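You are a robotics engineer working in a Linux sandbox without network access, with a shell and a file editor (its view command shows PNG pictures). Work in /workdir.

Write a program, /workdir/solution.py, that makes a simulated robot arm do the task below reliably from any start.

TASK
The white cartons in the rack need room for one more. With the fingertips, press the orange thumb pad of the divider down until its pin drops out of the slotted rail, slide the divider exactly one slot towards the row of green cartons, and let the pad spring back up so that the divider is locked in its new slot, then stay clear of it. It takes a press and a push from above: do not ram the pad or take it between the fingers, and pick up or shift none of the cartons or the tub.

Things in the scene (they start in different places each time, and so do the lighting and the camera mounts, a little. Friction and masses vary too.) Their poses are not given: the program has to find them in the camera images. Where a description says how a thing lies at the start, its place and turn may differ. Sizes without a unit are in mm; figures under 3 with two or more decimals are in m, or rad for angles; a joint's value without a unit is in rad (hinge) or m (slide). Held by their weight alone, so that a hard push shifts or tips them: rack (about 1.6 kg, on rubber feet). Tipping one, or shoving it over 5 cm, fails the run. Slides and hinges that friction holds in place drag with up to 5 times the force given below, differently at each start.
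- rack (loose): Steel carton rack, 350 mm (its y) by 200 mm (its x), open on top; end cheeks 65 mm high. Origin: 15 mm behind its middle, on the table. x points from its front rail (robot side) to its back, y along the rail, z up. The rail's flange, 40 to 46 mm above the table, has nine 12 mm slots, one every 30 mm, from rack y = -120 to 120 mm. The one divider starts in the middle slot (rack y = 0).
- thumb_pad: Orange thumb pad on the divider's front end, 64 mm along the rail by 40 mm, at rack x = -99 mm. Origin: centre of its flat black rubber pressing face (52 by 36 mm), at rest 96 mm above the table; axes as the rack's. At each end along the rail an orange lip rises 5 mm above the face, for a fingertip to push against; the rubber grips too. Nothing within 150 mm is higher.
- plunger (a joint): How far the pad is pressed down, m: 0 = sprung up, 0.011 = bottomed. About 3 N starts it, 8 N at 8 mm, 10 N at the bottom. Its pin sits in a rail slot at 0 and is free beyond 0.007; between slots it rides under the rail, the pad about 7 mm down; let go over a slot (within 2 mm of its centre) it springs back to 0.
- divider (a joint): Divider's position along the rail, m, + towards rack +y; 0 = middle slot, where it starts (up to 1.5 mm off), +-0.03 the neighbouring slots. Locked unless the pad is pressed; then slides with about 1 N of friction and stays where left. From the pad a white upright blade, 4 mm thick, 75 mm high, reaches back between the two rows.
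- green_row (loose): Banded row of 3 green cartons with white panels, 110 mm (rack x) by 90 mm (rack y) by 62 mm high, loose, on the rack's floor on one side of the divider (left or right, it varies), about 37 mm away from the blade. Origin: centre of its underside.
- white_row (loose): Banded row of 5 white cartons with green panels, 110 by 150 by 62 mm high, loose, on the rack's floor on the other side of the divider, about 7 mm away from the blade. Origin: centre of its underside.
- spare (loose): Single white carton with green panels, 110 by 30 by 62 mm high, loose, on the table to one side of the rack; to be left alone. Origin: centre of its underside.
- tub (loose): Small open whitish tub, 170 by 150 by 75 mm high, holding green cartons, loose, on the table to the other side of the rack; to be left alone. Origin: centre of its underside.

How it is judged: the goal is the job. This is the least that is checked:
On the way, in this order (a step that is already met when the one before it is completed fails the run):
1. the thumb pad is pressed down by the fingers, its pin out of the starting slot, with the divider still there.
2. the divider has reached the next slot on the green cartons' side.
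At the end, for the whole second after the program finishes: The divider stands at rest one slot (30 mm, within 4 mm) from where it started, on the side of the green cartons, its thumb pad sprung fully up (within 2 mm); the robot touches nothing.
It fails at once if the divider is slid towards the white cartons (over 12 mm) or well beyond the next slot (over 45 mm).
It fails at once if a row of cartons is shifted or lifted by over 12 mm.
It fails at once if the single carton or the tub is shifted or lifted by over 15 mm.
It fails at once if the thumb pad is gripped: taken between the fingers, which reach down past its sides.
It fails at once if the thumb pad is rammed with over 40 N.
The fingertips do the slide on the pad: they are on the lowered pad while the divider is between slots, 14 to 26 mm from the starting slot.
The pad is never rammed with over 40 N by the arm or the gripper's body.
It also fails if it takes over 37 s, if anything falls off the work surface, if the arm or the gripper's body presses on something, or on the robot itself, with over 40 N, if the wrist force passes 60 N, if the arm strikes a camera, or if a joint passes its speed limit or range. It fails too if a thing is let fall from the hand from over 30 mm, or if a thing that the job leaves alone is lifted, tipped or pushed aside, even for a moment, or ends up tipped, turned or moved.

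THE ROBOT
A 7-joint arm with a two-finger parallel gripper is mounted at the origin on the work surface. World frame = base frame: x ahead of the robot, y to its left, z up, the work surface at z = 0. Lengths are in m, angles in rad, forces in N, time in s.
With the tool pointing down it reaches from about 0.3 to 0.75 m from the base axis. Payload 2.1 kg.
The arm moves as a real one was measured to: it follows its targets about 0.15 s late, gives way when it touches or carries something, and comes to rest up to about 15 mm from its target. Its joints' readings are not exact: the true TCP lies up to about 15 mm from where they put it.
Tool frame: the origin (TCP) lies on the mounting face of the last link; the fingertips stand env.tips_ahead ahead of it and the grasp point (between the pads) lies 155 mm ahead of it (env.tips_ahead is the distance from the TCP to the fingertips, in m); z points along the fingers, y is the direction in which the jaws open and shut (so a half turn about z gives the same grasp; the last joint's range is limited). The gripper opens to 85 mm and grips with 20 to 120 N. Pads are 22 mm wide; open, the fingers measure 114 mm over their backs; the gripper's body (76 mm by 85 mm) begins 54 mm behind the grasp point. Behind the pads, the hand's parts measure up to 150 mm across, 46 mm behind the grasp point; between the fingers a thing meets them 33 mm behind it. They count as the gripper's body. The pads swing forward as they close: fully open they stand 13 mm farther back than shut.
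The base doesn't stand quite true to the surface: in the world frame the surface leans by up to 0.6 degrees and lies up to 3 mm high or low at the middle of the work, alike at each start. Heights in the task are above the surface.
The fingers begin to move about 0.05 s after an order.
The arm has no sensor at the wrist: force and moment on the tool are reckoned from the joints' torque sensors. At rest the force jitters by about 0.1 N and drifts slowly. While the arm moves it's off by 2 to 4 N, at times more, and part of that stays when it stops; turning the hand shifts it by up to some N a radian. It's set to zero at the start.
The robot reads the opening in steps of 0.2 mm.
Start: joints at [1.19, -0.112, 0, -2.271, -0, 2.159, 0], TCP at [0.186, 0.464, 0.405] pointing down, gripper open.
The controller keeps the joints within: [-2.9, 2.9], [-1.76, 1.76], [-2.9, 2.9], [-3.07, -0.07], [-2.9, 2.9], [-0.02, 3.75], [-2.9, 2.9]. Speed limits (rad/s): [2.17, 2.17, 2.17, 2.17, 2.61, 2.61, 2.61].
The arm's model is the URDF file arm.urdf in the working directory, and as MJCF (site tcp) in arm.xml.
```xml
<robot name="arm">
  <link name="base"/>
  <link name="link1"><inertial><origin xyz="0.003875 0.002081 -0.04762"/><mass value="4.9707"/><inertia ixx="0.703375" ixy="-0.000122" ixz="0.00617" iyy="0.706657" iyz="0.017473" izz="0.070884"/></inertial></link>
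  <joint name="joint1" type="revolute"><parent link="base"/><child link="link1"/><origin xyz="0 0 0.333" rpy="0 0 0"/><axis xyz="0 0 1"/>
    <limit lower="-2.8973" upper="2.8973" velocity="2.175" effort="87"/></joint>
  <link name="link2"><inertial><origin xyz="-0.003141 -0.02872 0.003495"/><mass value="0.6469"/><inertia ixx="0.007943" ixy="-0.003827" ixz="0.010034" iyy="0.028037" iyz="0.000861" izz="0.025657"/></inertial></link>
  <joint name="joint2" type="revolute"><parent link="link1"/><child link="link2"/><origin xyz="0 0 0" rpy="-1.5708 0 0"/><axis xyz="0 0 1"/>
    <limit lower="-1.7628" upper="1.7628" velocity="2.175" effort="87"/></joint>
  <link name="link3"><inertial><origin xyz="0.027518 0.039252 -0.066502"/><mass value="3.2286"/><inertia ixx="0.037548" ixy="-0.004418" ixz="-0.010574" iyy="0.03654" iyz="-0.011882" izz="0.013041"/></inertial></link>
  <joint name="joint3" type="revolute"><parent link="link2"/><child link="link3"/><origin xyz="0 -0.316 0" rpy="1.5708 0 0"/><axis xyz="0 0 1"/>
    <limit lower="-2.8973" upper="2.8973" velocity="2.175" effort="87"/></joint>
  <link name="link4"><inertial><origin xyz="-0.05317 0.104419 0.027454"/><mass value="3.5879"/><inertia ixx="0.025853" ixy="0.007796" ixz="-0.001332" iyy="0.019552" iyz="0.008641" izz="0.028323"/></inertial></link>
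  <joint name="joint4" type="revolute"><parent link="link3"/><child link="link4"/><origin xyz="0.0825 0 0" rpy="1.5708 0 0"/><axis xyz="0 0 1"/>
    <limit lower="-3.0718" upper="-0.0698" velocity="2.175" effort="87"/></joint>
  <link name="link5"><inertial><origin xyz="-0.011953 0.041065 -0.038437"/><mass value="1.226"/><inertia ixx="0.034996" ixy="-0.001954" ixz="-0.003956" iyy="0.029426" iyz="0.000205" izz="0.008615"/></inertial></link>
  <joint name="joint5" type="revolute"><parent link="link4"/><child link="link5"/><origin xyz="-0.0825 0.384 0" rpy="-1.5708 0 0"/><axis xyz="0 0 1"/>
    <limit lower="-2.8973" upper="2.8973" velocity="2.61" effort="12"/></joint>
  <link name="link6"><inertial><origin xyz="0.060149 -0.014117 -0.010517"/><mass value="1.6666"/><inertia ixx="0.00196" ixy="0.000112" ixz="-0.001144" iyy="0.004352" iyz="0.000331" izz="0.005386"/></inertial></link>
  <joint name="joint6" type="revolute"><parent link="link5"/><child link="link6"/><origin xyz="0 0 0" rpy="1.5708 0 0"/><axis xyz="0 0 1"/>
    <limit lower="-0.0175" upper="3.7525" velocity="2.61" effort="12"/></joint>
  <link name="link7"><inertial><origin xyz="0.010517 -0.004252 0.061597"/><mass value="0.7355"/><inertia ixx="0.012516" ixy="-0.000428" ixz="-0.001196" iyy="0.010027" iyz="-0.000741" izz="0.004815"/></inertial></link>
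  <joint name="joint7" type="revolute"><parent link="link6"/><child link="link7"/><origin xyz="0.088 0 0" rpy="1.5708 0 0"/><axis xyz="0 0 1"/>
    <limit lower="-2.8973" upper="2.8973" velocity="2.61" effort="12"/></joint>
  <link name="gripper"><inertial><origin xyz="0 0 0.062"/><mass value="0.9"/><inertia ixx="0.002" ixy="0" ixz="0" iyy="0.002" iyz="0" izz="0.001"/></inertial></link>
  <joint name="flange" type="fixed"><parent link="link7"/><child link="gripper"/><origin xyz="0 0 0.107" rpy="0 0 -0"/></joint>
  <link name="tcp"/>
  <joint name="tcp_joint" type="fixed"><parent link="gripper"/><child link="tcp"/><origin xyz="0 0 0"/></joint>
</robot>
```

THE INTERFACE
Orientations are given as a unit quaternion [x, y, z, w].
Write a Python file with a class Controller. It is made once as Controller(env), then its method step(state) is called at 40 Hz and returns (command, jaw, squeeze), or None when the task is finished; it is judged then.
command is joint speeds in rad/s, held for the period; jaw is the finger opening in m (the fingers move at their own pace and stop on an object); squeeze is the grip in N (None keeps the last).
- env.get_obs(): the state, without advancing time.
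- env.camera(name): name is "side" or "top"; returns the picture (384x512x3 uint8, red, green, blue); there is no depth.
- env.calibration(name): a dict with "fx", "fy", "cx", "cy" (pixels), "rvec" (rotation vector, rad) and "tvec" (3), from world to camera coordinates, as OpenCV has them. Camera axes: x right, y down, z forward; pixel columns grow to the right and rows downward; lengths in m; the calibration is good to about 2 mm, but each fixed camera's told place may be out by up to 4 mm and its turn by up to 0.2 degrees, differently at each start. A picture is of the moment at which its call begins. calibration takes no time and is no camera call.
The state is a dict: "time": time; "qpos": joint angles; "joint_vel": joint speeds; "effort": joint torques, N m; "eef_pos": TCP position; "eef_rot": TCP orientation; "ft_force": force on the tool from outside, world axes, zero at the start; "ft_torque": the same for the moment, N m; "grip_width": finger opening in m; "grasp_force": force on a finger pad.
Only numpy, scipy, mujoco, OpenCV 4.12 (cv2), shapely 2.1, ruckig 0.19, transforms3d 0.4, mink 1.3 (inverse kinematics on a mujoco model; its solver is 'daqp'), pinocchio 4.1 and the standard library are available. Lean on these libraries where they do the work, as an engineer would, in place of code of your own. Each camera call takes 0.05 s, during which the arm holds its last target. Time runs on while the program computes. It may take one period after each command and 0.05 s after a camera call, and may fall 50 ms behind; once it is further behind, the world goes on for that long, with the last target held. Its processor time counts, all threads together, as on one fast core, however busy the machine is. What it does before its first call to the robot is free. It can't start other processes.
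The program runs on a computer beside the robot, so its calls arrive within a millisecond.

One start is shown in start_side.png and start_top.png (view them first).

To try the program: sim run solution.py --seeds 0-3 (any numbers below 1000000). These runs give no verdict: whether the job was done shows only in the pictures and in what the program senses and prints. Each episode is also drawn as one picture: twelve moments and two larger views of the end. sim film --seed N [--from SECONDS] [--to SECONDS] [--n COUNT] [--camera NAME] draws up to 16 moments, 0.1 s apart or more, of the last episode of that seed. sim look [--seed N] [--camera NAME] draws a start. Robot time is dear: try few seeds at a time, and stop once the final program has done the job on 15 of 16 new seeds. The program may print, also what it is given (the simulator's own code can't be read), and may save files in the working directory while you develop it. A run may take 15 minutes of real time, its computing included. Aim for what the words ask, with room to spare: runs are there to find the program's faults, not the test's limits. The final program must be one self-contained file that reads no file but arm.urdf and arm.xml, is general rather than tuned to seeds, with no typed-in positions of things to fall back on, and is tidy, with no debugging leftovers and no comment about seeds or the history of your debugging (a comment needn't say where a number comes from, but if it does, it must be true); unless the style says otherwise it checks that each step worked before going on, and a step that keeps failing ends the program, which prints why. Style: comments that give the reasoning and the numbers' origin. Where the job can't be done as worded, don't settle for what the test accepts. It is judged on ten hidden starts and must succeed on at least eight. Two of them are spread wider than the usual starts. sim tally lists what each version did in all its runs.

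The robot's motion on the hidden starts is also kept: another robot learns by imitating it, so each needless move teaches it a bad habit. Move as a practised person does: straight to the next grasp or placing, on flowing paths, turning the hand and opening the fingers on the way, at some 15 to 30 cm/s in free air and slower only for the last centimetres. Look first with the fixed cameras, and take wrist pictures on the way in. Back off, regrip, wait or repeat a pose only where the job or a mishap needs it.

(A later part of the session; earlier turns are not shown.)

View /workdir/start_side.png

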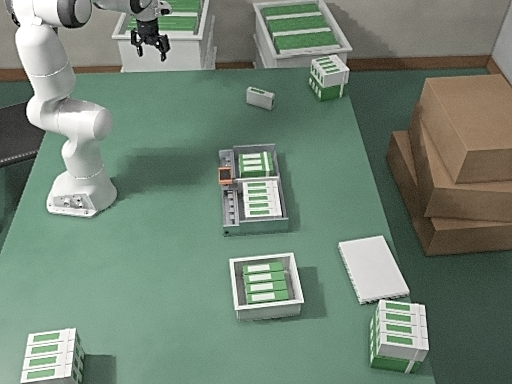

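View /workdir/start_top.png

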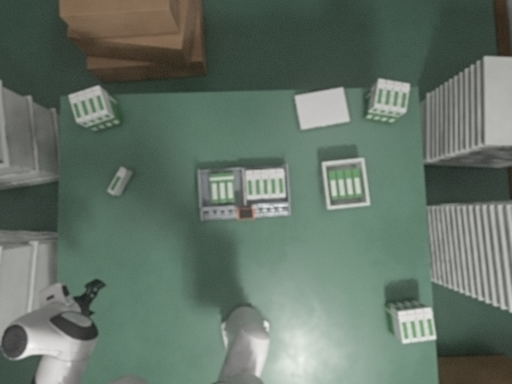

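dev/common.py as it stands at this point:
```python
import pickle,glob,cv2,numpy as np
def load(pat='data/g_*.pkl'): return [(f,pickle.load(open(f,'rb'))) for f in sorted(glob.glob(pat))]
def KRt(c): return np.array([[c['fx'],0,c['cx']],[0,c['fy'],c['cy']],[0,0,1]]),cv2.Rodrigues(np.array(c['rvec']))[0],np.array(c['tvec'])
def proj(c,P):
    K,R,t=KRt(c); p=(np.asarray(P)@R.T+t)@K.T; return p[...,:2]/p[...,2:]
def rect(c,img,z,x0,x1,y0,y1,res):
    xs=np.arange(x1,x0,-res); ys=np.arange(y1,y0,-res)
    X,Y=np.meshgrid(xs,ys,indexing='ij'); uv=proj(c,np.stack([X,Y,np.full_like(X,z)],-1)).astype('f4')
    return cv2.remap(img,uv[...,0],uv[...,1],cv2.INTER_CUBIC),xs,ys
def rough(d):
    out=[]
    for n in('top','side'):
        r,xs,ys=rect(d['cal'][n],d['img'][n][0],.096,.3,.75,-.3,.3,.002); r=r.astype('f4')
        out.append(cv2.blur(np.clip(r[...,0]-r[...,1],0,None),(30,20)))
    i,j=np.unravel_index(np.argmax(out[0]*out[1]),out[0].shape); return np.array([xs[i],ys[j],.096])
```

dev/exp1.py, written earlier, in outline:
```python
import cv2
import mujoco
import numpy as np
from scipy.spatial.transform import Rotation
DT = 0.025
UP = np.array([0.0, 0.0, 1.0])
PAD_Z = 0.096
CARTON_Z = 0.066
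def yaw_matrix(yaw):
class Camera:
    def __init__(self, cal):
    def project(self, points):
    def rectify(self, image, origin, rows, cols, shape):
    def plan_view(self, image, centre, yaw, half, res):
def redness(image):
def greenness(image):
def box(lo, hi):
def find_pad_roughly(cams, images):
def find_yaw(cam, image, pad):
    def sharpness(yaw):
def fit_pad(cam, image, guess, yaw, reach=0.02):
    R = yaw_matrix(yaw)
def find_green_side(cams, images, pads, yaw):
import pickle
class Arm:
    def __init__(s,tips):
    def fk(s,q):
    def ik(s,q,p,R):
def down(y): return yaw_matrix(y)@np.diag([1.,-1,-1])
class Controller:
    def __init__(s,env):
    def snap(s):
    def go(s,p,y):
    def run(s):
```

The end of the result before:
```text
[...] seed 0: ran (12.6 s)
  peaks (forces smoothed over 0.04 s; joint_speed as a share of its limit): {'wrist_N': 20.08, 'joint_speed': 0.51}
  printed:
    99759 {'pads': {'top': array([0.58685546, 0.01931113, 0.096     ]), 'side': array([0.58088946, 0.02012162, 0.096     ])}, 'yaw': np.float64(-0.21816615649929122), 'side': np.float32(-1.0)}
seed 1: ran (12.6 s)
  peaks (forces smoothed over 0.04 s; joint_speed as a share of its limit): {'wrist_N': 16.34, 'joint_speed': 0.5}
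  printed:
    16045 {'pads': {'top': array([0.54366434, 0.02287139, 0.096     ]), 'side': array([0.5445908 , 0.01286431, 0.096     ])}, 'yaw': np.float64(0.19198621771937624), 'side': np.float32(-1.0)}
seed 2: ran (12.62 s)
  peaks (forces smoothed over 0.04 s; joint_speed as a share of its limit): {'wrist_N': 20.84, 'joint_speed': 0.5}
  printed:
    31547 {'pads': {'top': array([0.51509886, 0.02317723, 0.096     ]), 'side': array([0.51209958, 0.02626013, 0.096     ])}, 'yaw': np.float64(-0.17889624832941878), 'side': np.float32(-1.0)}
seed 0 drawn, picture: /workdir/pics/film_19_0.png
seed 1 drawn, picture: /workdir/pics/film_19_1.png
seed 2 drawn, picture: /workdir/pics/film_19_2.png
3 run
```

View /workdir/pics/film_19_0.png

```bash
cd /workdir; python3 -c "import matplotlib; print(matplotlib.__version__)"; cat > dev/plot.py <<'E'
import sys; sys.path.insert(0,'dev')
from common import load
from exp1 import *
np.set_printoptions(precision=1,suppress=True,linewidth=200)
A=Arm(.1734); rows=[]
for f,d in load('data/e_*.pkl'):
    I=d['info']; R=yaw_matrix(I['yaw']); pad=I['pads']['top']; print(f)
    for k,(ph,st,q) in enumerate(d['log']):
        if k%6==0 and k>80: print(ph.ljust(8),'%.2f'%st['time'],(A.fk(q)[0]-pad)@R*1e3,(A.fk(st['qpos'])[0]-pad)@R*1e3,st['ft_force']@R,(q-st['qpos'])*1e3)
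    cams={n:Camera(d['cal'][n]) for n in d['cal']}
    for nn in('side','top'):
      T=[]
      for n,ph,o,im in d['pics']:
        if n!=nn: continue
        p=A.fk(o['qpos'])[0]; uv=cams[n].project(p); s=4
        M=np.array([[s,0,110-s*uv[0]],[0,s,190-s*uv[1]]]); t=cv2.warpAffine(im,M,(220,300),flags=cv2.INTER_CUBIC)[...,::-1].copy()
        cv2.circle(t,(110,190),2,(0,0,255),-1); T.append(t)
      rows.append(np.hstack(T))
cv2.imwrite('pics/e.png',np.vstack(rows))
E
python3 dev/plot.py
```

View /workdir/pics/e.png

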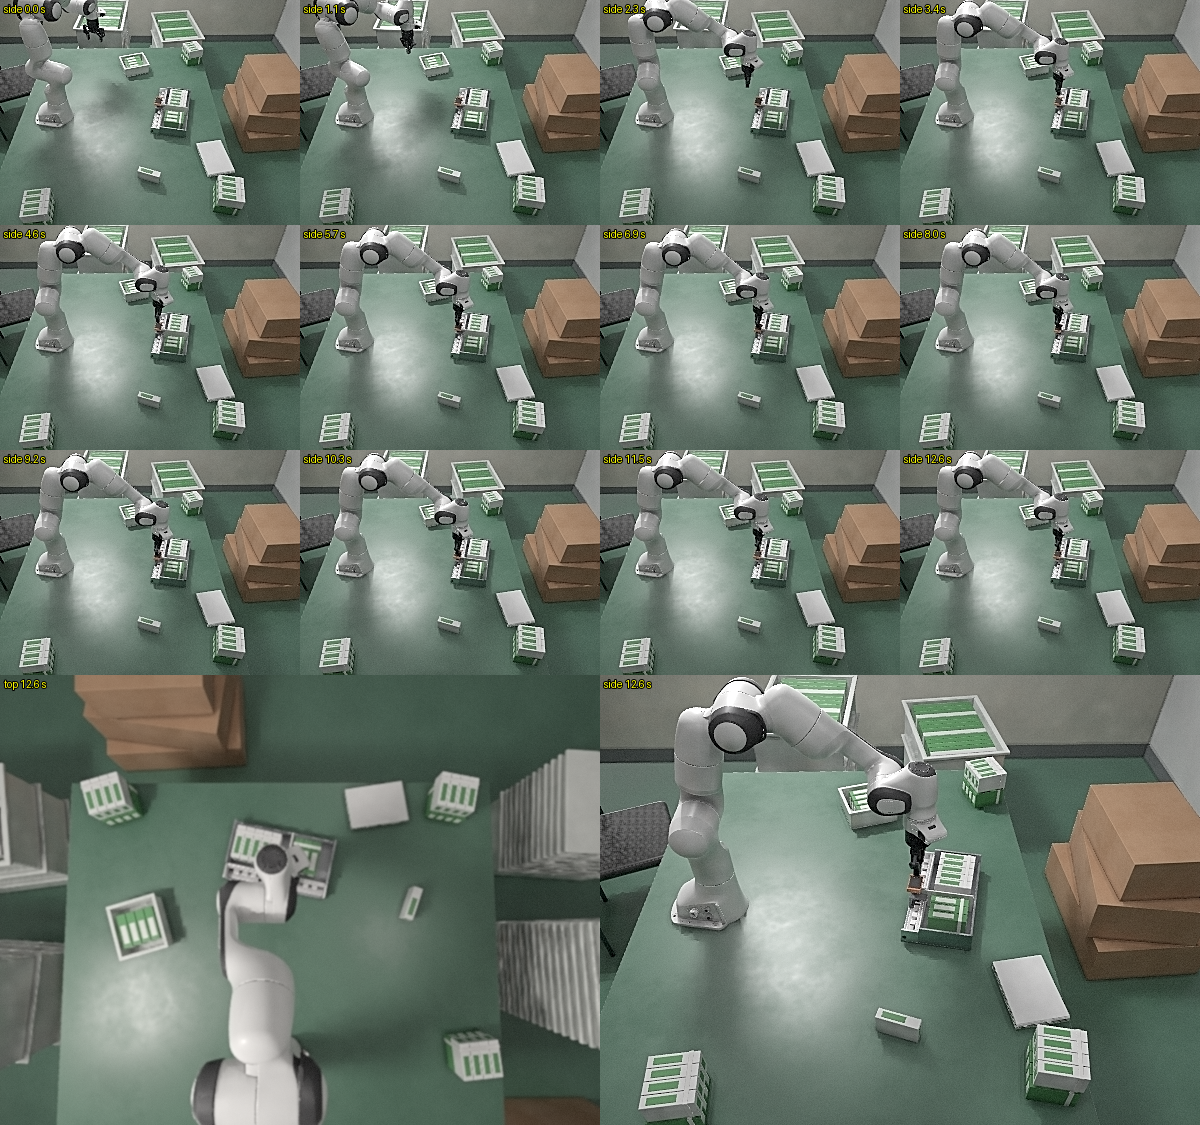

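```text
data/e_16045.pkl
move     2.50 [-7.1 13.3 52.3] [-28.8  38.5  59. ] [-4.7  1.6 -0.4] [-64.8  75.5  21.1  78.4   0.3  -1.8  22.3]
move     2.75 [-1.7  3.2 50.5] [-12.5   7.3  51.6] [-4.5  0.8 -0.9] [-25.3  29.9  20.   36.5   0.2  -4.   25.2]
move     2.90 [-0.1  0.1 50. ] [-7.7  5.1 50.2] [-5.3  2.1 -0.4] [-25.6  21.   17.8  27.7   0.2  -4.8  23.8]
hover    3.05 [-0. -0. 50.] [-5.  -0.5 50.3] [-4.5  1.1  0.3] [-16.3  13.6  17.9  17.8   0.3  -4.8  23.9]
hover    3.20 [-0. -0. 50.] [-4.5 -1.1 49.9] [-4.8  1.5  0.3] [-14.4  11.3  17.   15.8   0.3  -4.8  23.6]
hover    3.35 [-0. -0. 50.] [-4.3  0.  49.9] [-5.   1.3  0.4] [-14.4  11.3  15.   15.8   0.2  -4.8  22.3]
hover    3.50 [-0. -0. 50.] [-4.3  0.  49.9] [-4.9  1.5  0.2] [-14.4  11.3  14.9  15.8   0.2  -4.8  22.3]
hover    3.65 [-0. -0. 50.] [-4.3  0.  49.9] [-4.9  1.5  0.2] [-14.4  11.3  14.9  15.8   0.2  -4.8  22.3]
down     3.90 [-0.  -0.  48.1] [-4.4  0.  49.9] [-5.   1.6  0.3] [-14.4  14.4  14.9  14.5   0.2  -0.3  22.3]
down     4.05 [ 0.   0.  44.4] [-4.5  0.1 49.4] [-5.   1.7  0.3] [-14.4  19.7  14.9  11.8   0.3   8.6  22.2]
down     4.20 [-0.  -0.  40.6] [-5.6  0.2 46.2] [-4.6  1.   0.2] [-14.3  20.2  14.9   9.2   0.2  17.6  22.3]
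down     4.35 [ 0.   0.  36.9] [-6.6  0.3 42. ] [-5.3  1.9 -0. ] [-14.3  18.5  14.9   6.8   0.2  24.5  22.3]
down     4.50 [-0.   0.  33.1] [-6.3  0.3 38.3] [-4.9  0.6  0. ] [-14.4  17.2  14.9   4.4   0.2  26.9  22.2]
down     4.65 [-0.  -0.  29.4] [-5.9  0.2 34.7] [-5.2  0.5  0.3] [-14.4  16.1  14.9   2.2   0.2  28.7  22.3]
down     4.80 [-0.  -0.  25.6] [-5.5  0.1 31.1] [-4.4  1.3  0.6] [-14.3  15.   14.9   0.1   0.2  30.4  22.3]
down     4.95 [-0.  -0.  21.9] [-5.1  0.  27.4] [-4.5  0.3  0.8] [-14.4  13.8  14.9  -1.8   0.3  31.8  22.2]
down     5.10 [-0.   0.  18.1] [-4.7 -0.1 23.7] [-4.2  0.8  1.1] [-14.4  12.8  14.9  -3.8   0.3  33.3  22.2]
down     5.25 [-0.  -0.  14.4] [-4.4 -0.2 20. ] [-4.1  1.6  1.4] [-14.4  11.8  14.9  -5.5   0.2  34.7  22.2]
down     5.40 [-0.  -0.  10.6] [-4.  -0.2 16.4] [-4.1  1.   1.9] [-14.4  10.9  14.9  -7.2   0.3  35.9  22.2]
down     5.55 [-0.  -0.   6.9] [-3.7 -0.3 12.6] [-4.1  0.9  1.3] [-14.4  10.1  14.9  -8.6   0.2  37.   22.3]
down     5.70 [0.  0.  3.1] [-3.6 -0.3  8.8] [-5.   0.9  1.3] [-14.3   9.8  14.9  -9.1   0.2  37.4  22.2]
down     5.85 [-0.  -0.  -0.6] [-3.6 -0.3  5. ] [-4.9  0.3  1.2] [-14.4   9.8  14.9  -9.    0.3  37.4  22.3]
down     6.00 [-0.   0.  -4.4] [-3.6 -0.4  3. ] [-6.7  1.3  5.1] [-14.4  13.2  14.9  -9.6   0.3  41.7  22.3]
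down     6.15 [ 0.  -0.  -8.1] [-3.7 -0.4  2.1] [-6.4  1.6  5.7] [-14.4  19.9  14.9  -8.6   0.3  46.   22.2]
down     6.30 [ -0.   -0.  -11.9] [-3.7 -0.3 -0.6] [-7.1  2.1  6.7] [-14.4  23.   14.8  -7.3   0.2  46.3  22.2]
down     6.45 [ -0.    0.  -15.6] [-3.6 -0.3 -3.2] [-7.4  2.2  8.3] [-14.4  25.5  14.7  -7.1   0.2  48.5  22.1]
down     6.60 [ -0.   -0.  -19.4] [-3.6 -0.3 -5.4] [-6.4  2.   9.4] [-14.4  29.1  14.7  -6.6   0.3  51.1  22.1]
pressed  6.75 [ -0.    0.  -22.5] [-3.6 -0.2 -7.7] [-8.4  2.2 15.4] [-14.3  31.3  14.6  -5.8   0.2  51.9  22. ]
pressed  6.90 [ -0.    0.  -22.5] [-3.7 -0.2 -7.9] [-8.8  2.4 16.3] [-14.4  31.1  14.5  -5.8   0.3  51.7  22. ]
pressed  7.05 [ -0.    0.  -22.5] [-3.7 -0.2 -7.8] [-8.7  2.2 16.4] [-14.4  31.1  14.5  -5.8   0.2  51.7  22. ]
pressed  7.20 [ -0.    0.  -22.5] [-3.7 -0.2 -7.9] [-8.8  2.2 16.5] [-14.3  31.1  14.6  -5.8   0.3  51.7  22. ]
slide    7.45 [  0.   -2.5 -22.5] [-3.7 -0.2 -7.8] [-8.7  2.3 16.4] [-18.9  32.   14.6  -4.4   0.3  51.3  17.4]
slide    7.60 [  0.   -5.5 -22.5] [-3.7 -0.9 -7.9] [-7.8  3.5 15.6] [-23.1  33.1  14.5  -2.7   0.3  50.5  12. ]
slide    7.75 [  0.   -8.5 -22.5] [-3.7 -3.5 -7.8] [-6.4  2.9 14.2] [-23.8  34.1  14.6  -0.9   0.3  48.3   6.6]
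slide    7.90 [  0.  -11.5 -22.5] [-3.7 -6.6 -7.8] [-6.3  3.  13.6] [-23.4  34.9  14.5   0.9   0.2  45.7   1.1]
slide    8.05 [  0.  -14.5 -22.5] [-3.8 -9.4 -7.8] [-6.2  2.7 13.9] [-23.8  35.8  14.6   2.8   0.3  43.2  -4.3]
slide    8.20 [  0.  -17.5 -22.5] [ -3.8 -12.1  -7.8] [-5.6  3.3 13.8] [-24.3  36.7  14.5   4.7   0.2  40.7  -9.7]
slide    8.35 [  0.  -20.5 -22.5] [ -3.8 -14.8  -7.8] [-6.3  2.8 13.6] [-24.6  37.7  14.5   6.7   0.3  38.1 -15.1]
slide    8.50 [  0.  -23.5 -22.5] [ -3.9 -17.6  -7.9] [-6.1  3.2 13.6] [-24.9  38.7  14.5   8.8   0.2  35.4 -20.4]
slide    8.65 [  0.  -26.5 -22.5] [ -3.9 -20.4  -7.9] [-6.2  3.4 13.3] [-25.2  39.6  14.4  10.9   0.3  32.6 -23.8]
slide    8.80 [  0.  -29.5 -22.5] [ -4.  -23.3  -7.9] [-5.9  3.8 13. ] [-25.2  40.6  14.4  13.    0.3  29.8 -24.4]
slid     8.95 [  0.  -30.  -22.5] [ -3.9 -26.3  -8. ] [-6.4  3.6 13.2] [-20.7  39.7  14.3  12.1   0.2  29.  -20.2]
slid     9.10 [  0.  -30.  -22.5] [ -3.9 -27.8  -7.9] [-6.3  3.1 13. ] [-17.7  39.1  14.   11.2   0.2  28.9 -17.8]
slid     9.25 [  0.  -30.  -22.5] [ -3.9 -27.7  -7.9] [-6.2  2.8 13.1] [-17.6  39.1  13.8  11.2   0.2  28.9 -17.8]
up       9.50 [  0.  -30.  -19.5] [ -3.9 -27.8  -7.9] [-6.2  2.8 13.1] [-17.6  33.   13.9  11.8   0.2  22.2 -17.8]
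up       9.65 [  0.  -30.  -13.5] [ -3.7 -27.8  -7.8] [-7.7  3.  12. ] [-17.6  20.8  13.9  12.7   0.2   8.8 -17.8]
up       9.80 [  0.  -30.   -7.5] [ -3.4 -27.8  -7.6] [-9.7  3.2 10.5] [-17.6   8.8  13.8  13.7   0.3  -4.8 -17.8]
up       9.95 [  0.  -30.   -1.5] [ -3.2 -28.1  -5.9] [-11.6   2.9   8.3] [-17.1   0.5  13.8  15.6   0.2 -16.5 -17.8]
up       10.10 [  0.  -30.    4.5] [ -3.1 -28.3  -1.6] [-10.2   2.1   6. ] [-16.8  -2.1  13.8  17.7   0.3 -22.9 -17.8]
up       10.25 [  0.  -30.   10.5] [ -2.8 -28.4   2.7] [-8.4  1.4  3.1] [-16.7  -4.5  13.8  20.    0.3 -30.1 -17.8]
up       10.40 [  0.  -30.   16.5] [  0.7 -29.4   6.6] [-4.6  0.4 -0.1] [-16.1 -12.8  13.8  16.7   0.3 -43.  -17.8]
up       10.55 [  0.  -30.   22.5] [  4.2 -30.4  10.4] [-4.2  1.3 -0.4] [-15.5 -22.1  13.8  11.8   0.2 -54.3 -17.8]
up       10.70 [  0.  -30.   28.5] [  4.9 -30.5  15.9] [-4.1  0.9 -1. ] [-15.5 -24.1  13.8  10.8   0.3 -55.8 -17.8]
up       10.85 [  0.  -30.   34.5] [  4.9 -30.5  22.6] [-3.5  1.1 -0.3] [-15.6 -21.7  13.8  11.8   0.2 -54.8 -17.8]
end      11.00 [  0.  -30.   37.5] [  4.6 -30.4  29. ] [-3.7  0.8 -0.9] [-15.6 -14.7  13.8  11.3   0.3 -47.4 -17.8]
end      11.15 [  0.  -30.   37.5] [  4.3 -30.3  33.6] [-3.7  0.8 -1.1] [-15.5  -5.7  13.8   9.8   0.3 -37.1 -17.8]
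data/e_31547.pkl
move     2.50 [-10.7  10.   52.3] [-38.7  25.9  59.1] [-1.7 -1.4 -1.1] [-67.   72.5  21.3  69.   -0.    5.4  59.4]
move     2.75 [-2.6  2.4 50.5] [-14.3   2.1  51.9] [-0.7 -1.7  0.9] [-25.5  29.   20.6  31.2  -0.    4.9  48.3]
move     2.90 [-0.1  0.1 50. ] [-9.8  2.  50.5] [-2.2 -0.8 -0.5] [-26.1  20.6  17.9  23.2   0.    4.7  31.6]
hover    3.05 [-0. -0. 50.] [-5.6 -2.2 50.6] [-1.6 -2.4 -0.4] [-16.5  13.7  17.9  14.5  -0.    4.7  27.5]
hover    3.20 [-0. -0. 50.] [-5.  -2.8 50.2] [-1.6 -2.2 -0.2] [-14.4  11.6  17.3  12.8  -0.    4.7  25.2]
hover    3.35 [-0. -0. 50.] [-5.3 -1.8 50.2] [-1.  -2.3  0.2] [-14.3  11.5  15.2  12.8  -0.    4.6  22.8]
hover    3.50 [-0. -0. 50.] [-5.3 -1.7 50.2] [-0.9 -2.4  0.2] [-14.3  11.5  15.   12.8  -0.    4.7  22.6]
hover    3.65 [-0. -0. 50.] [-5.3 -1.7 50.2] [-1.  -2.4  0.1] [-14.3  11.5  15.1  12.8  -0.    4.7  22.6]
down     3.90 [-0.   0.  48.1] [-5.3 -1.7 50.2] [-1.  -2.4  0.3] [-14.3  14.8  15.1  11.4  -0.    9.4  22.6]
down     4.05 [ 0.  -0.  44.4] [-5.5 -1.7 49.7] [-0.4 -2.6  0.6] [-14.3  20.5  15.1   8.6  -0.   18.8  22.6]
down     4.20 [-0.  -0.  40.6] [-6.2 -1.9 46.6] [-1.5 -2.3  1.5] [-14.3  21.   15.1   6.    0.   26.6  22.5]
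down     4.35 [-0.   0.  36.9] [-5.9 -1.9 42.3] [-0.3 -1.7  1.2] [-14.3  18.2  15.1   3.5  -0.   28.4  22.6]
down     4.50 [-0.   0.  33.1] [-5.4 -1.8 38.4] [-0.5 -0.6  1.5] [-14.4  16.1  15.    1.1  -0.   29.6  22.5]
down     4.65 [-0.  -0.  29.4] [-4.9 -1.7 34.9] [-0.5 -1.3  1.8] [-14.3  15.1  15.   -1.1   0.   31.5  22.5]
down     4.80 [-0.   0.  25.6] [-4.5 -1.7 31.4] [-0.2 -1.2  1.2] [-14.3  14.2  15.   -3.3  -0.   33.5  22.5]
down     4.95 [-0.   0.  21.9] [-4.1 -1.6 27.7] [-0.6 -1.5  1.2] [-14.3  13.   15.   -5.3  -0.   35.1  22.5]
down     5.10 [-0.  -0.  18.1] [-3.7 -1.5 24. ] [-0.6 -1.5  0.4] [-14.3  11.8  15.1  -7.3  -0.   36.5  22.5]
down     5.25 [ 0.  -0.  14.4] [-3.4 -1.4 20.2] [-1.3 -1.8  1.1] [-14.3  10.9  15.   -8.8  -0.   37.6  22.5]
down     5.40 [-0.  -0.  10.6] [-3.3 -1.5 16.4] [-2.  -1.6  1.5] [-14.3  10.7  15.1  -9.   -0.   38.   22.5]
down     5.55 [-0.   0.   6.9] [-3.3 -1.5 12.7] [-2.3 -1.8  1.2] [-14.3  10.9  15.   -8.8  -0.   38.   22.5]
down     5.70 [-0.  -0.   3.1] [-3.3 -1.5  9. ] [-1.8 -1.7  1.6] [-14.3  11.2  15.   -8.6  -0.   38.   22.4]
down     5.85 [ 0.  -0.  -0.6] [-3.2 -1.5  5.2] [-2.  -2.1  1.7] [-14.3  11.4  15.   -8.5  -0.   38.1  22.5]
down     6.00 [-0.   0.  -4.4] [-3.2 -1.5  2.6] [-3.5 -1.6  5.3] [-14.3  13.8  15.   -9.   -0.   41.3  22.4]
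down     6.15 [-0.   0.  -8.1] [-3.3 -1.5  2. ] [-3.1 -1.3  6.1] [-14.3  21.2  15.   -8.3  -0.   46.7  22.4]
down     6.30 [  0.    0.  -11.9] [-3.3 -1.5 -0.6] [-2.3 -2.2  6.8] [-14.3  24.8  14.9  -6.8  -0.   47.2  22.3]
down     6.45 [ -0.   -0.  -15.6] [-3.3 -1.5 -3.3] [-3.5 -2.1  8.3] [-14.3  27.3  14.7  -6.6  -0.   49.2  22.2]
down     6.60 [ -0.   -0.  -19.4] [-3.3 -1.4 -5.7] [-4.4 -2.4  9.3] [-14.3  30.8  14.6  -6.2  -0.   52.   22.1]
down     6.75 [ -0.    0.  -23.1] [-3.3 -1.4 -8. ] [-5.  -1.9 13.9] [-14.3  34.6  14.5  -5.5  -0.   54.3  22. ]
pressed  6.90 [ -0.    0.  -23.1] [-3.4 -1.3 -8.1] [-6.  -2.6 16.3] [-14.3  34.3  14.4  -5.4  -0.   54.   21.9]
pressed  7.05 [ -0.    0.  -23.1] [-3.3 -1.3 -8.1] [-6.  -2.7 16.4] [-14.3  34.3  14.4  -5.4   0.   54.   21.8]
pressed  7.20 [ -0.    0.  -23.1] [-3.4 -1.3 -8.1] [-6.  -2.7 16.5] [-14.3  34.3  14.4  -5.4  -0.   54.   21.8]
slide    7.45 [ -0.   -2.  -23.1] [-3.4 -1.3 -8.1] [-6.  -2.6 16.4] [-18.1  33.3  14.4  -6.9  -0.   54.5  18. ]
slide    7.60 [ -0.   -5.  -23.1] [-3.3 -1.5 -8.2] [-6.6 -0.5 16.9] [-23.4  31.7  14.4  -9.1   0.   55.3  12.3]
slide    7.75 [ -0.   -8.  -23.1] [-3.3 -2.3 -8.2] [-8.2  0.1 19.1] [-26.9  30.3  13.7 -11.1  -0.   56.1   6.6]
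slide    7.90 [ -0.  -11.  -23.1] [-3.3 -4.9 -8.3] [-8.9  0.  19. ] [-27.3  30.   13.5 -11.7  -0.   56.8   0.9]
slide    8.05 [ -0.  -14.  -23.1] [-3.3 -8.1 -8.3] [-8.1  0.5 19.4] [-27.   29.9  13.5 -11.9  -0.   57.5  -4.8]
slide    8.20 [  0.  -17.  -23.1] [ -3.4 -10.9  -8.3] [-8.4  0.6 19.3] [-27.1  29.8  13.3 -12.2  -0.   58.1 -10.6]
slide    8.35 [ -0.  -20.  -23.1] [ -3.4 -13.7  -8.4] [-8.5  0.6 19.1] [-27.4  29.5  13.3 -12.6  -0.   58.8 -16.3]
slide    8.50 [ -0.  -23.  -23.1] [ -3.4 -16.6  -8.4] [-7.5  0.2 18.9] [-27.6  29.4  13.2 -13.   -0.   59.4 -22.1]
slide    8.65 [ -0.  -26.  -23.1] [ -3.4 -19.5  -8.4] [-7.8 -0.2 18.9] [-27.7  29.3  13.1 -13.2  -0.   60.  -26.1]
slide    8.80 [ -0.  -29.  -23.1] [ -3.5 -22.6  -8.4] [-7.3 -0.5 18.5] [-27.6  29.2  13.1 -13.4  -0.   60.6 -26.8]
slid     8.95 [ -0.  -30.  -23.1] [ -3.5 -25.6  -8.4] [-7.1  0.4 18.1] [-23.6  29.9  13.1 -12.5  -0.   60.8 -23. ]
slid     9.10 [ -0.  -30.  -23.1] [ -3.5 -27.6  -8.5] [-7.3  0.2 18.4] [-19.7  30.6  13.  -11.5  -0.   60.9 -19.4]
slid     9.25 [ -0.  -30.  -23.1] [ -3.5 -27.6  -8.5] [-7.2 -0.3 18.3] [-19.5  30.6  12.8 -11.5  -0.   60.9 -19.3]
up       9.50 [ -0.  -30.  -21.1] [ -3.5 -27.6  -8.5] [-7.2 -0.2 18.3] [-19.5  26.1  12.8 -11.1  -0.   56.  -19.4]
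up       9.65 [ -0.  -30.  -15.1] [ -3.4 -27.5  -8.3] [-6.5 -0.2 14.9] [-19.5  13.1  12.8  -9.9  -0.   41.4 -19.3]
up       9.80 [ -0.  -30.   -9.1] [ -3.3 -27.5  -8. ] [-5.7  0.   9.8] [-19.5   0.5  12.8  -8.4  -0.   26.6 -19.3]
up       9.95 [ -0.  -30.   -3.1] [ -3.  -27.5  -6.6] [-7.9 -0.6  7.9] [-19.4  -8.9  12.8  -5.5  -0.   11.9 -19.4]
up       10.10 [ -0.  -30.    2.9] [ -2.5 -27.5  -2.9] [-6.3 -1.5  3.5] [-19.1 -11.9  12.8   0.1  -0.   -2.9 -19.3]
up       10.25 [ -0.  -30.    8.9] [ -0.7 -29.2   0.3] [-6.1 -2.6  2.9] [-15.3 -17.9  12.8   2.6  -0.  -17.9 -18.4]
up       10.40 [ -0.  -30.   14.9] [  1.5 -28.9   5. ] [-2.  -2.1 -0.9] [-15.  -21.1  12.8   5.1  -0.  -32.8 -18.3]
up       10.55 [ -0.  -30.   20.9] [  3.3 -28.6   9.1] [-2.2 -2.5 -1.1] [-15.  -25.1  12.8   8.2  -0.  -47.8 -18.3]
up       10.70 [ -0.  -30.   26.9] [  4.3 -28.3  14.4] [-1.  -1.3 -0.9] [-15.1 -26.   12.8  10.9  -0.  -56.7 -18.4]
up       10.85 [ -0.  -30.   32.9] [  4.4 -28.3  20.9] [-1.7 -2.8 -0.9] [-15.1 -24.   12.8  12.2  -0.  -57.1 -18.3]
end      11.00 [ -0.  -30.   36.9] [  4.3 -28.3  27.3] [-1.1 -3.  -1.1] [-15.1 -18.5  12.8  11.9  -0.  -51.7 -18.3]
end      11.15 [ -0.  -30.   36.9] [  4.1 -28.3  32.5] [-1.3 -1.9 -0.4] [-15.1  -7.8  12.8   9.7   0.  -39.  -18.4]
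data/e_99759.pkl
move     2.50 [-13.    9.2  52.3] [-43.9  23.8  58.9] [ 6.9 -4.5 -1.3] [-62.4  82.7  21.2  98.2   0.  -23.4  66.9]
move     2.75 [-3.1  2.2 50.5] [-12.5   1.1  50.8] [ 6.8 -6.3 -1. ] [-22.7  32.4  19.6  49.2  -0.  -28.7  51.1]
move     2.90 [-0.1  0.1 50. ] [-6.5  2.4 49.4] [ 7.  -5.3 -0.5] [-24.7  22.6  17.4  38.5   0.  -30.4  33.1]
hover    3.05 [-0.  0. 50.] [-1.1 -1.4 49.8] [ 8.2 -5.1 -0.8] [-16.4  14.3  17.4  26.5  -0.  -30.4  27.2]
hover    3.20 [-0.  0. 50.] [-0.2 -2.2 49.3] [ 8.  -5.4 -0.9] [-14.   11.7  16.8  24.   -0.  -30.5  25. ]
hover    3.35 [-0.  0. 50.] [-0.5 -1.  49.2] [ 7.8 -5.5 -0.4] [-14.   11.6  14.7  24.   -0.  -30.5  22.6]
hover    3.50 [-0.  0. 50.] [-0.5 -0.9 49.2] [ 7.7 -5.6 -0.4] [-14.   11.6  14.6  24.    0.  -30.5  22.4]
hover    3.65 [-0.  0. 50.] [-0.5 -0.9 49.2] [ 7.7 -5.6 -0.5] [-14.   11.6  14.6  24.   -0.  -30.5  22.4]
down     3.90 [-0.   0.  48.1] [-0.5 -0.9 49.2] [ 7.7 -5.7 -0.6] [-13.9  14.4  14.6  22.7  -0.  -26.3  22.4]
down     4.05 [-0.  -0.  44.4] [-0.7 -1.  48.7] [ 7.5 -5.3 -0.3] [-14.   19.2  14.6  20.   -0.  -17.9  22.4]
down     4.20 [-0.   0.  40.6] [-1.7 -1.2 45.4] [ 7.5 -5.   0.1] [-14.   19.4  14.6  17.5  -0.   -9.6  22.4]
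down     4.35 [-0.  -0.  36.9] [-3.1 -1.6 41.1] [ 7.5 -5.8 -1.2] [-14.   17.9  14.5  15.1  -0.   -1.3  22.4]
down     4.50 [-0.  -0.  33.1] [-4.3 -1.9 37.5] [ 7.7 -5.9 -0.3] [-14.   17.7  14.5  12.8  -0.    6.9  22.3]
down     4.65 [-0.  -0.  29.4] [-5.3 -2.2 34.2] [ 7.  -6.1 -0.3] [-13.9  18.1  14.6  10.7  -0.   15.2  22.3]
down     4.80 [-0.  -0.  25.6] [-6.3 -2.5 30.8] [ 6.8 -5.8 -0.4] [-14.   18.2  14.6   8.6   0.   22.4  22.3]
down     4.95 [-0.  -0.  21.9] [-6.1 -2.5 27.1] [ 6.8 -5.6 -0.7] [-13.9  17.3  14.6   6.6  -0.   24.8  22.3]
down     5.10 [-0.  -0.  18.1] [-5.8 -2.4 23.3] [ 6.6 -6.1 -0.3] [-13.9  16.1  14.6   4.8  -0.   26.   22.3]
down     5.25 [-0.  -0.  14.4] [-5.4 -2.4 19.6] [ 6.5 -6.8  0.2] [-13.9  15.   14.6   3.   -0.   27.2  22.3]
down     5.40 [-0.   0.  10.6] [-5.1 -2.3 16. ] [ 6.7 -5.9 -0.2] [-13.9  14.2  14.6   1.3  -0.   28.4  22.2]
down     5.55 [-0.   0.   6.9] [-4.8 -2.2 12.3] [ 7.1 -6.1  0.1] [-13.9  13.5  14.6  -0.2  -0.   29.6  22.2]
down     5.70 [-0.  -0.   3.1] [-4.5 -2.2  8.6] [ 7.  -6.4 -0.5] [-13.9  12.7  14.6  -1.6  -0.   30.6  22.2]
down     5.85 [-0.  -0.  -0.6] [-4.2 -2.1  4.9] [ 7.1 -5.5 -0.4] [-13.9  12.   14.6  -2.9  -0.   31.6  22.2]
down     6.00 [-0.  -0.  -4.4] [-4.2 -2.1  3.5] [ 6.1 -5.9  3.7] [-13.9  16.   14.6  -4.1  -0.   37.3  22.2]
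down     6.15 [-0.  -0.  -8.1] [-4.2 -2.1  2.4] [ 6.1 -5.6  4.2] [-13.9  20.7  14.5  -5.2  -0.   43.5  22.1]
down     6.30 [ -0.   -0.  -11.9] [-4.2 -2.1 -0.6] [ 5.5 -5.7  5.6] [-13.9  21.9  14.5  -6.1  -0.   46.4  22. ]
down     6.45 [  0.    0.  -15.6] [-4.2 -2.  -3.1] [ 5.3 -5.6  7.5] [-13.9  24.2  14.3  -6.5  -0.1  49.4  22. ]
down     6.60 [ -0.   -0.  -19.4] [-4.2 -2.  -5.2] [ 4.9 -5.9  9. ] [-13.9  27.6  14.3  -6.   -0.   51.9  21.9]
pressed  6.75 [ -0.   -0.  -22.5] [-4.3 -1.9 -7.4] [ 2.5 -5.6 15.9] [-13.9  30.   14.2  -5.3  -0.   53.1  21.8]
pressed  6.90 [ -0.   -0.  -22.5] [-4.3 -1.9 -7.4] [ 2.3 -6.  15.1] [-13.9  30.   14.1  -5.3  -0.   53.1  21.7]
pressed  7.05 [ -0.   -0.  -22.5] [-4.3 -1.9 -7.4] [ 2.3 -5.9 15. ] [-13.9  30.   14.1  -5.3  -0.   53.1  21.6]
pressed  7.20 [ -0.   -0.  -22.5] [-4.3 -1.9 -7.4] [ 2.3 -5.8 14.9] [-13.9  30.   14.1  -5.3  -0.   53.1  21.6]
slide    7.45 [ -0.   -2.5 -22.5] [-4.3 -1.9 -7.4] [ 2.4 -5.8 14.9] [-18.   28.5  14.1  -7.7  -0.   54.   17.5]
slide    7.60 [ -0.   -5.5 -22.5] [-4.2 -2.2 -7.4] [ 1.9 -3.4 15.5] [-22.4  26.8  14.  -10.5  -0.   55.1  12.5]
slide    7.75 [ -0.   -8.5 -22.5] [-4.2 -2.7 -7.4] [ 0.8 -2.1 16.8] [-24.8  25.1  12.3 -13.1  -0.   56.2   7.6]
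slide    7.90 [ -0.  -11.5 -22.5] [-4.2 -4.9 -7.5] [ 0.4 -1.9 17.9] [-25.4  24.3  11.7 -14.3  -0.   57.2   2.6]
slide    8.05 [ -0.  -14.5 -22.5] [-4.2 -8.1 -7.5] [ 0.6 -2.  17.8] [-24.8  24.1  11.6 -14.8  -0.   58.2  -2.4]
slide    8.20 [ -0.  -17.5 -22.5] [ -4.2 -11.1  -7.6] [ 0.7 -2.5 17.9] [-24.7  23.9  11.5 -15.3  -0.   59.2  -7.4]
slide    8.35 [ -0.  -20.5 -22.5] [ -4.2 -13.9  -7.6] [ 0.4 -3.3 18.5] [-25.   23.6  11.4 -16.   -0.   60.2 -12.5]
slide    8.50 [ -0.  -23.5 -22.5] [ -4.2 -16.8  -7.6] [ 0.8 -2.8 18. ] [-25.2  23.3  11.4 -16.6  -0.   61.1 -17.5]
slide    8.65 [ -0.  -26.5 -22.5] [ -4.2 -19.7  -7.7] [ 0.7 -3.3 17.7] [-25.3  23.   11.4 -17.1  -0.   62.  -22.5]
slide    8.80 [ -0.  -29.5 -22.5] [ -4.2 -22.7  -7.7] [ 1.  -3.  17.4] [-25.4  22.7  11.4 -17.7  -0.   62.9 -25.8]
slid     8.95 [ -0.  -30.  -22.5] [ -4.3 -25.7  -7.7] [ 0.4 -3.5 17.5] [-21.   23.7  11.4 -16.2  -0.   63.  -22.3]
slid     9.10 [ -0.  -30.  -22.5] [ -4.3 -27.2  -7.7] [ 0.4 -4.1 17.2] [-18.3  24.4  11.2 -15.1  -0.   62.8 -19.9]
slid     9.25 [ -0.  -30.  -22.5] [ -4.3 -27.2  -7.7] [ 0.5 -4.5 17.4] [-18.2  24.4  11.1 -15.   -0.   62.6 -19.9]
up       9.50 [ -0.  -30.  -19.5] [ -4.3 -27.2  -7.7] [ 0.5 -4.6 17.3] [-18.2  18.7  11.1 -14.5  -0.   56.4 -19.9]
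up       9.65 [ -0.  -30.  -13.5] [ -4.2 -27.2  -7.5] [ 1.3 -4.7 13.3] [-18.2   7.7  11.1 -13.2  -0.   43.7 -19.9]
up       9.80 [ -0.  -30.   -7.5] [ -4.  -27.2  -7.1] [ 1.5 -4.7  9.3] [-18.2  -2.9  11.1 -11.7  -0.   31.  -20. ]
up       9.95 [ -0.  -30.   -1.5] [ -3.7 -27.1  -4.9] [-0.1 -5.7  8.6] [-18.1  -8.8  11.   -8.1  -0.   18.1 -20. ]
up       10.10 [ -0.  -30.    4.5] [ -3.1 -27.4  -1.1] [ 4.9 -6.6  2.3] [-17.3 -11.   11.   -3.1  -0.    5.2 -19.9]
up       10.25 [ -0.  -30.   10.5] [ -1.5 -29.    2. ] [ 3.  -6.5  3.2] [-14.1 -16.3  11.1  -0.7  -0.   -7.8 -19. ]
up       10.40 [ -0.  -30.   16.5] [  0.5 -29.    6.7] [ 7.1 -6.  -0.3] [-13.3 -18.8  11.1   1.8  -0.  -20.9 -18.9]
up       10.55 [ -0.  -30.   22.5] [  2.2 -29.   10.9] [ 6.6 -5.8 -0.8] [-12.8 -21.9  11.1   4.7  -0.  -34.1 -18.7]
up       10.70 [ -0.  -30.   28.5] [  4.3 -28.5  16.6] [ 7.6 -5.8 -0.2] [-12.8 -22.1  11.1   8.   -0.  -47.2 -18.7]
up       10.85 [ -0.  -30.   34.5] [  4.8 -28.4  22.7] [ 6.8 -5.7  0.1] [-12.8 -20.4  11.1  11.3  -0.  -52.9 -18.7]
end      11.00 [ -0.  -30.   37.5] [  4.6 -28.4  28.9] [ 7.3 -5.5 -1.4] [-12.8 -14.   11.1  11.3  -0.  -47.1 -18.7]
end      11.15 [ -0.  -30.   37.5] [  4.3 -28.5  33.7] [ 6.7 -6.4 -1.1] [-12.8  -5.2  11.    9.8  -0.  -37.  -18.7]
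Traceback (most recent call last):
  File "<string>", line 1, in <module>
    import matplotlib; print(matplotlib.__version__)
    ^^^^^^^^^^^^^^^^^
ModuleNotFoundError: No module named 'matplotlib'
```

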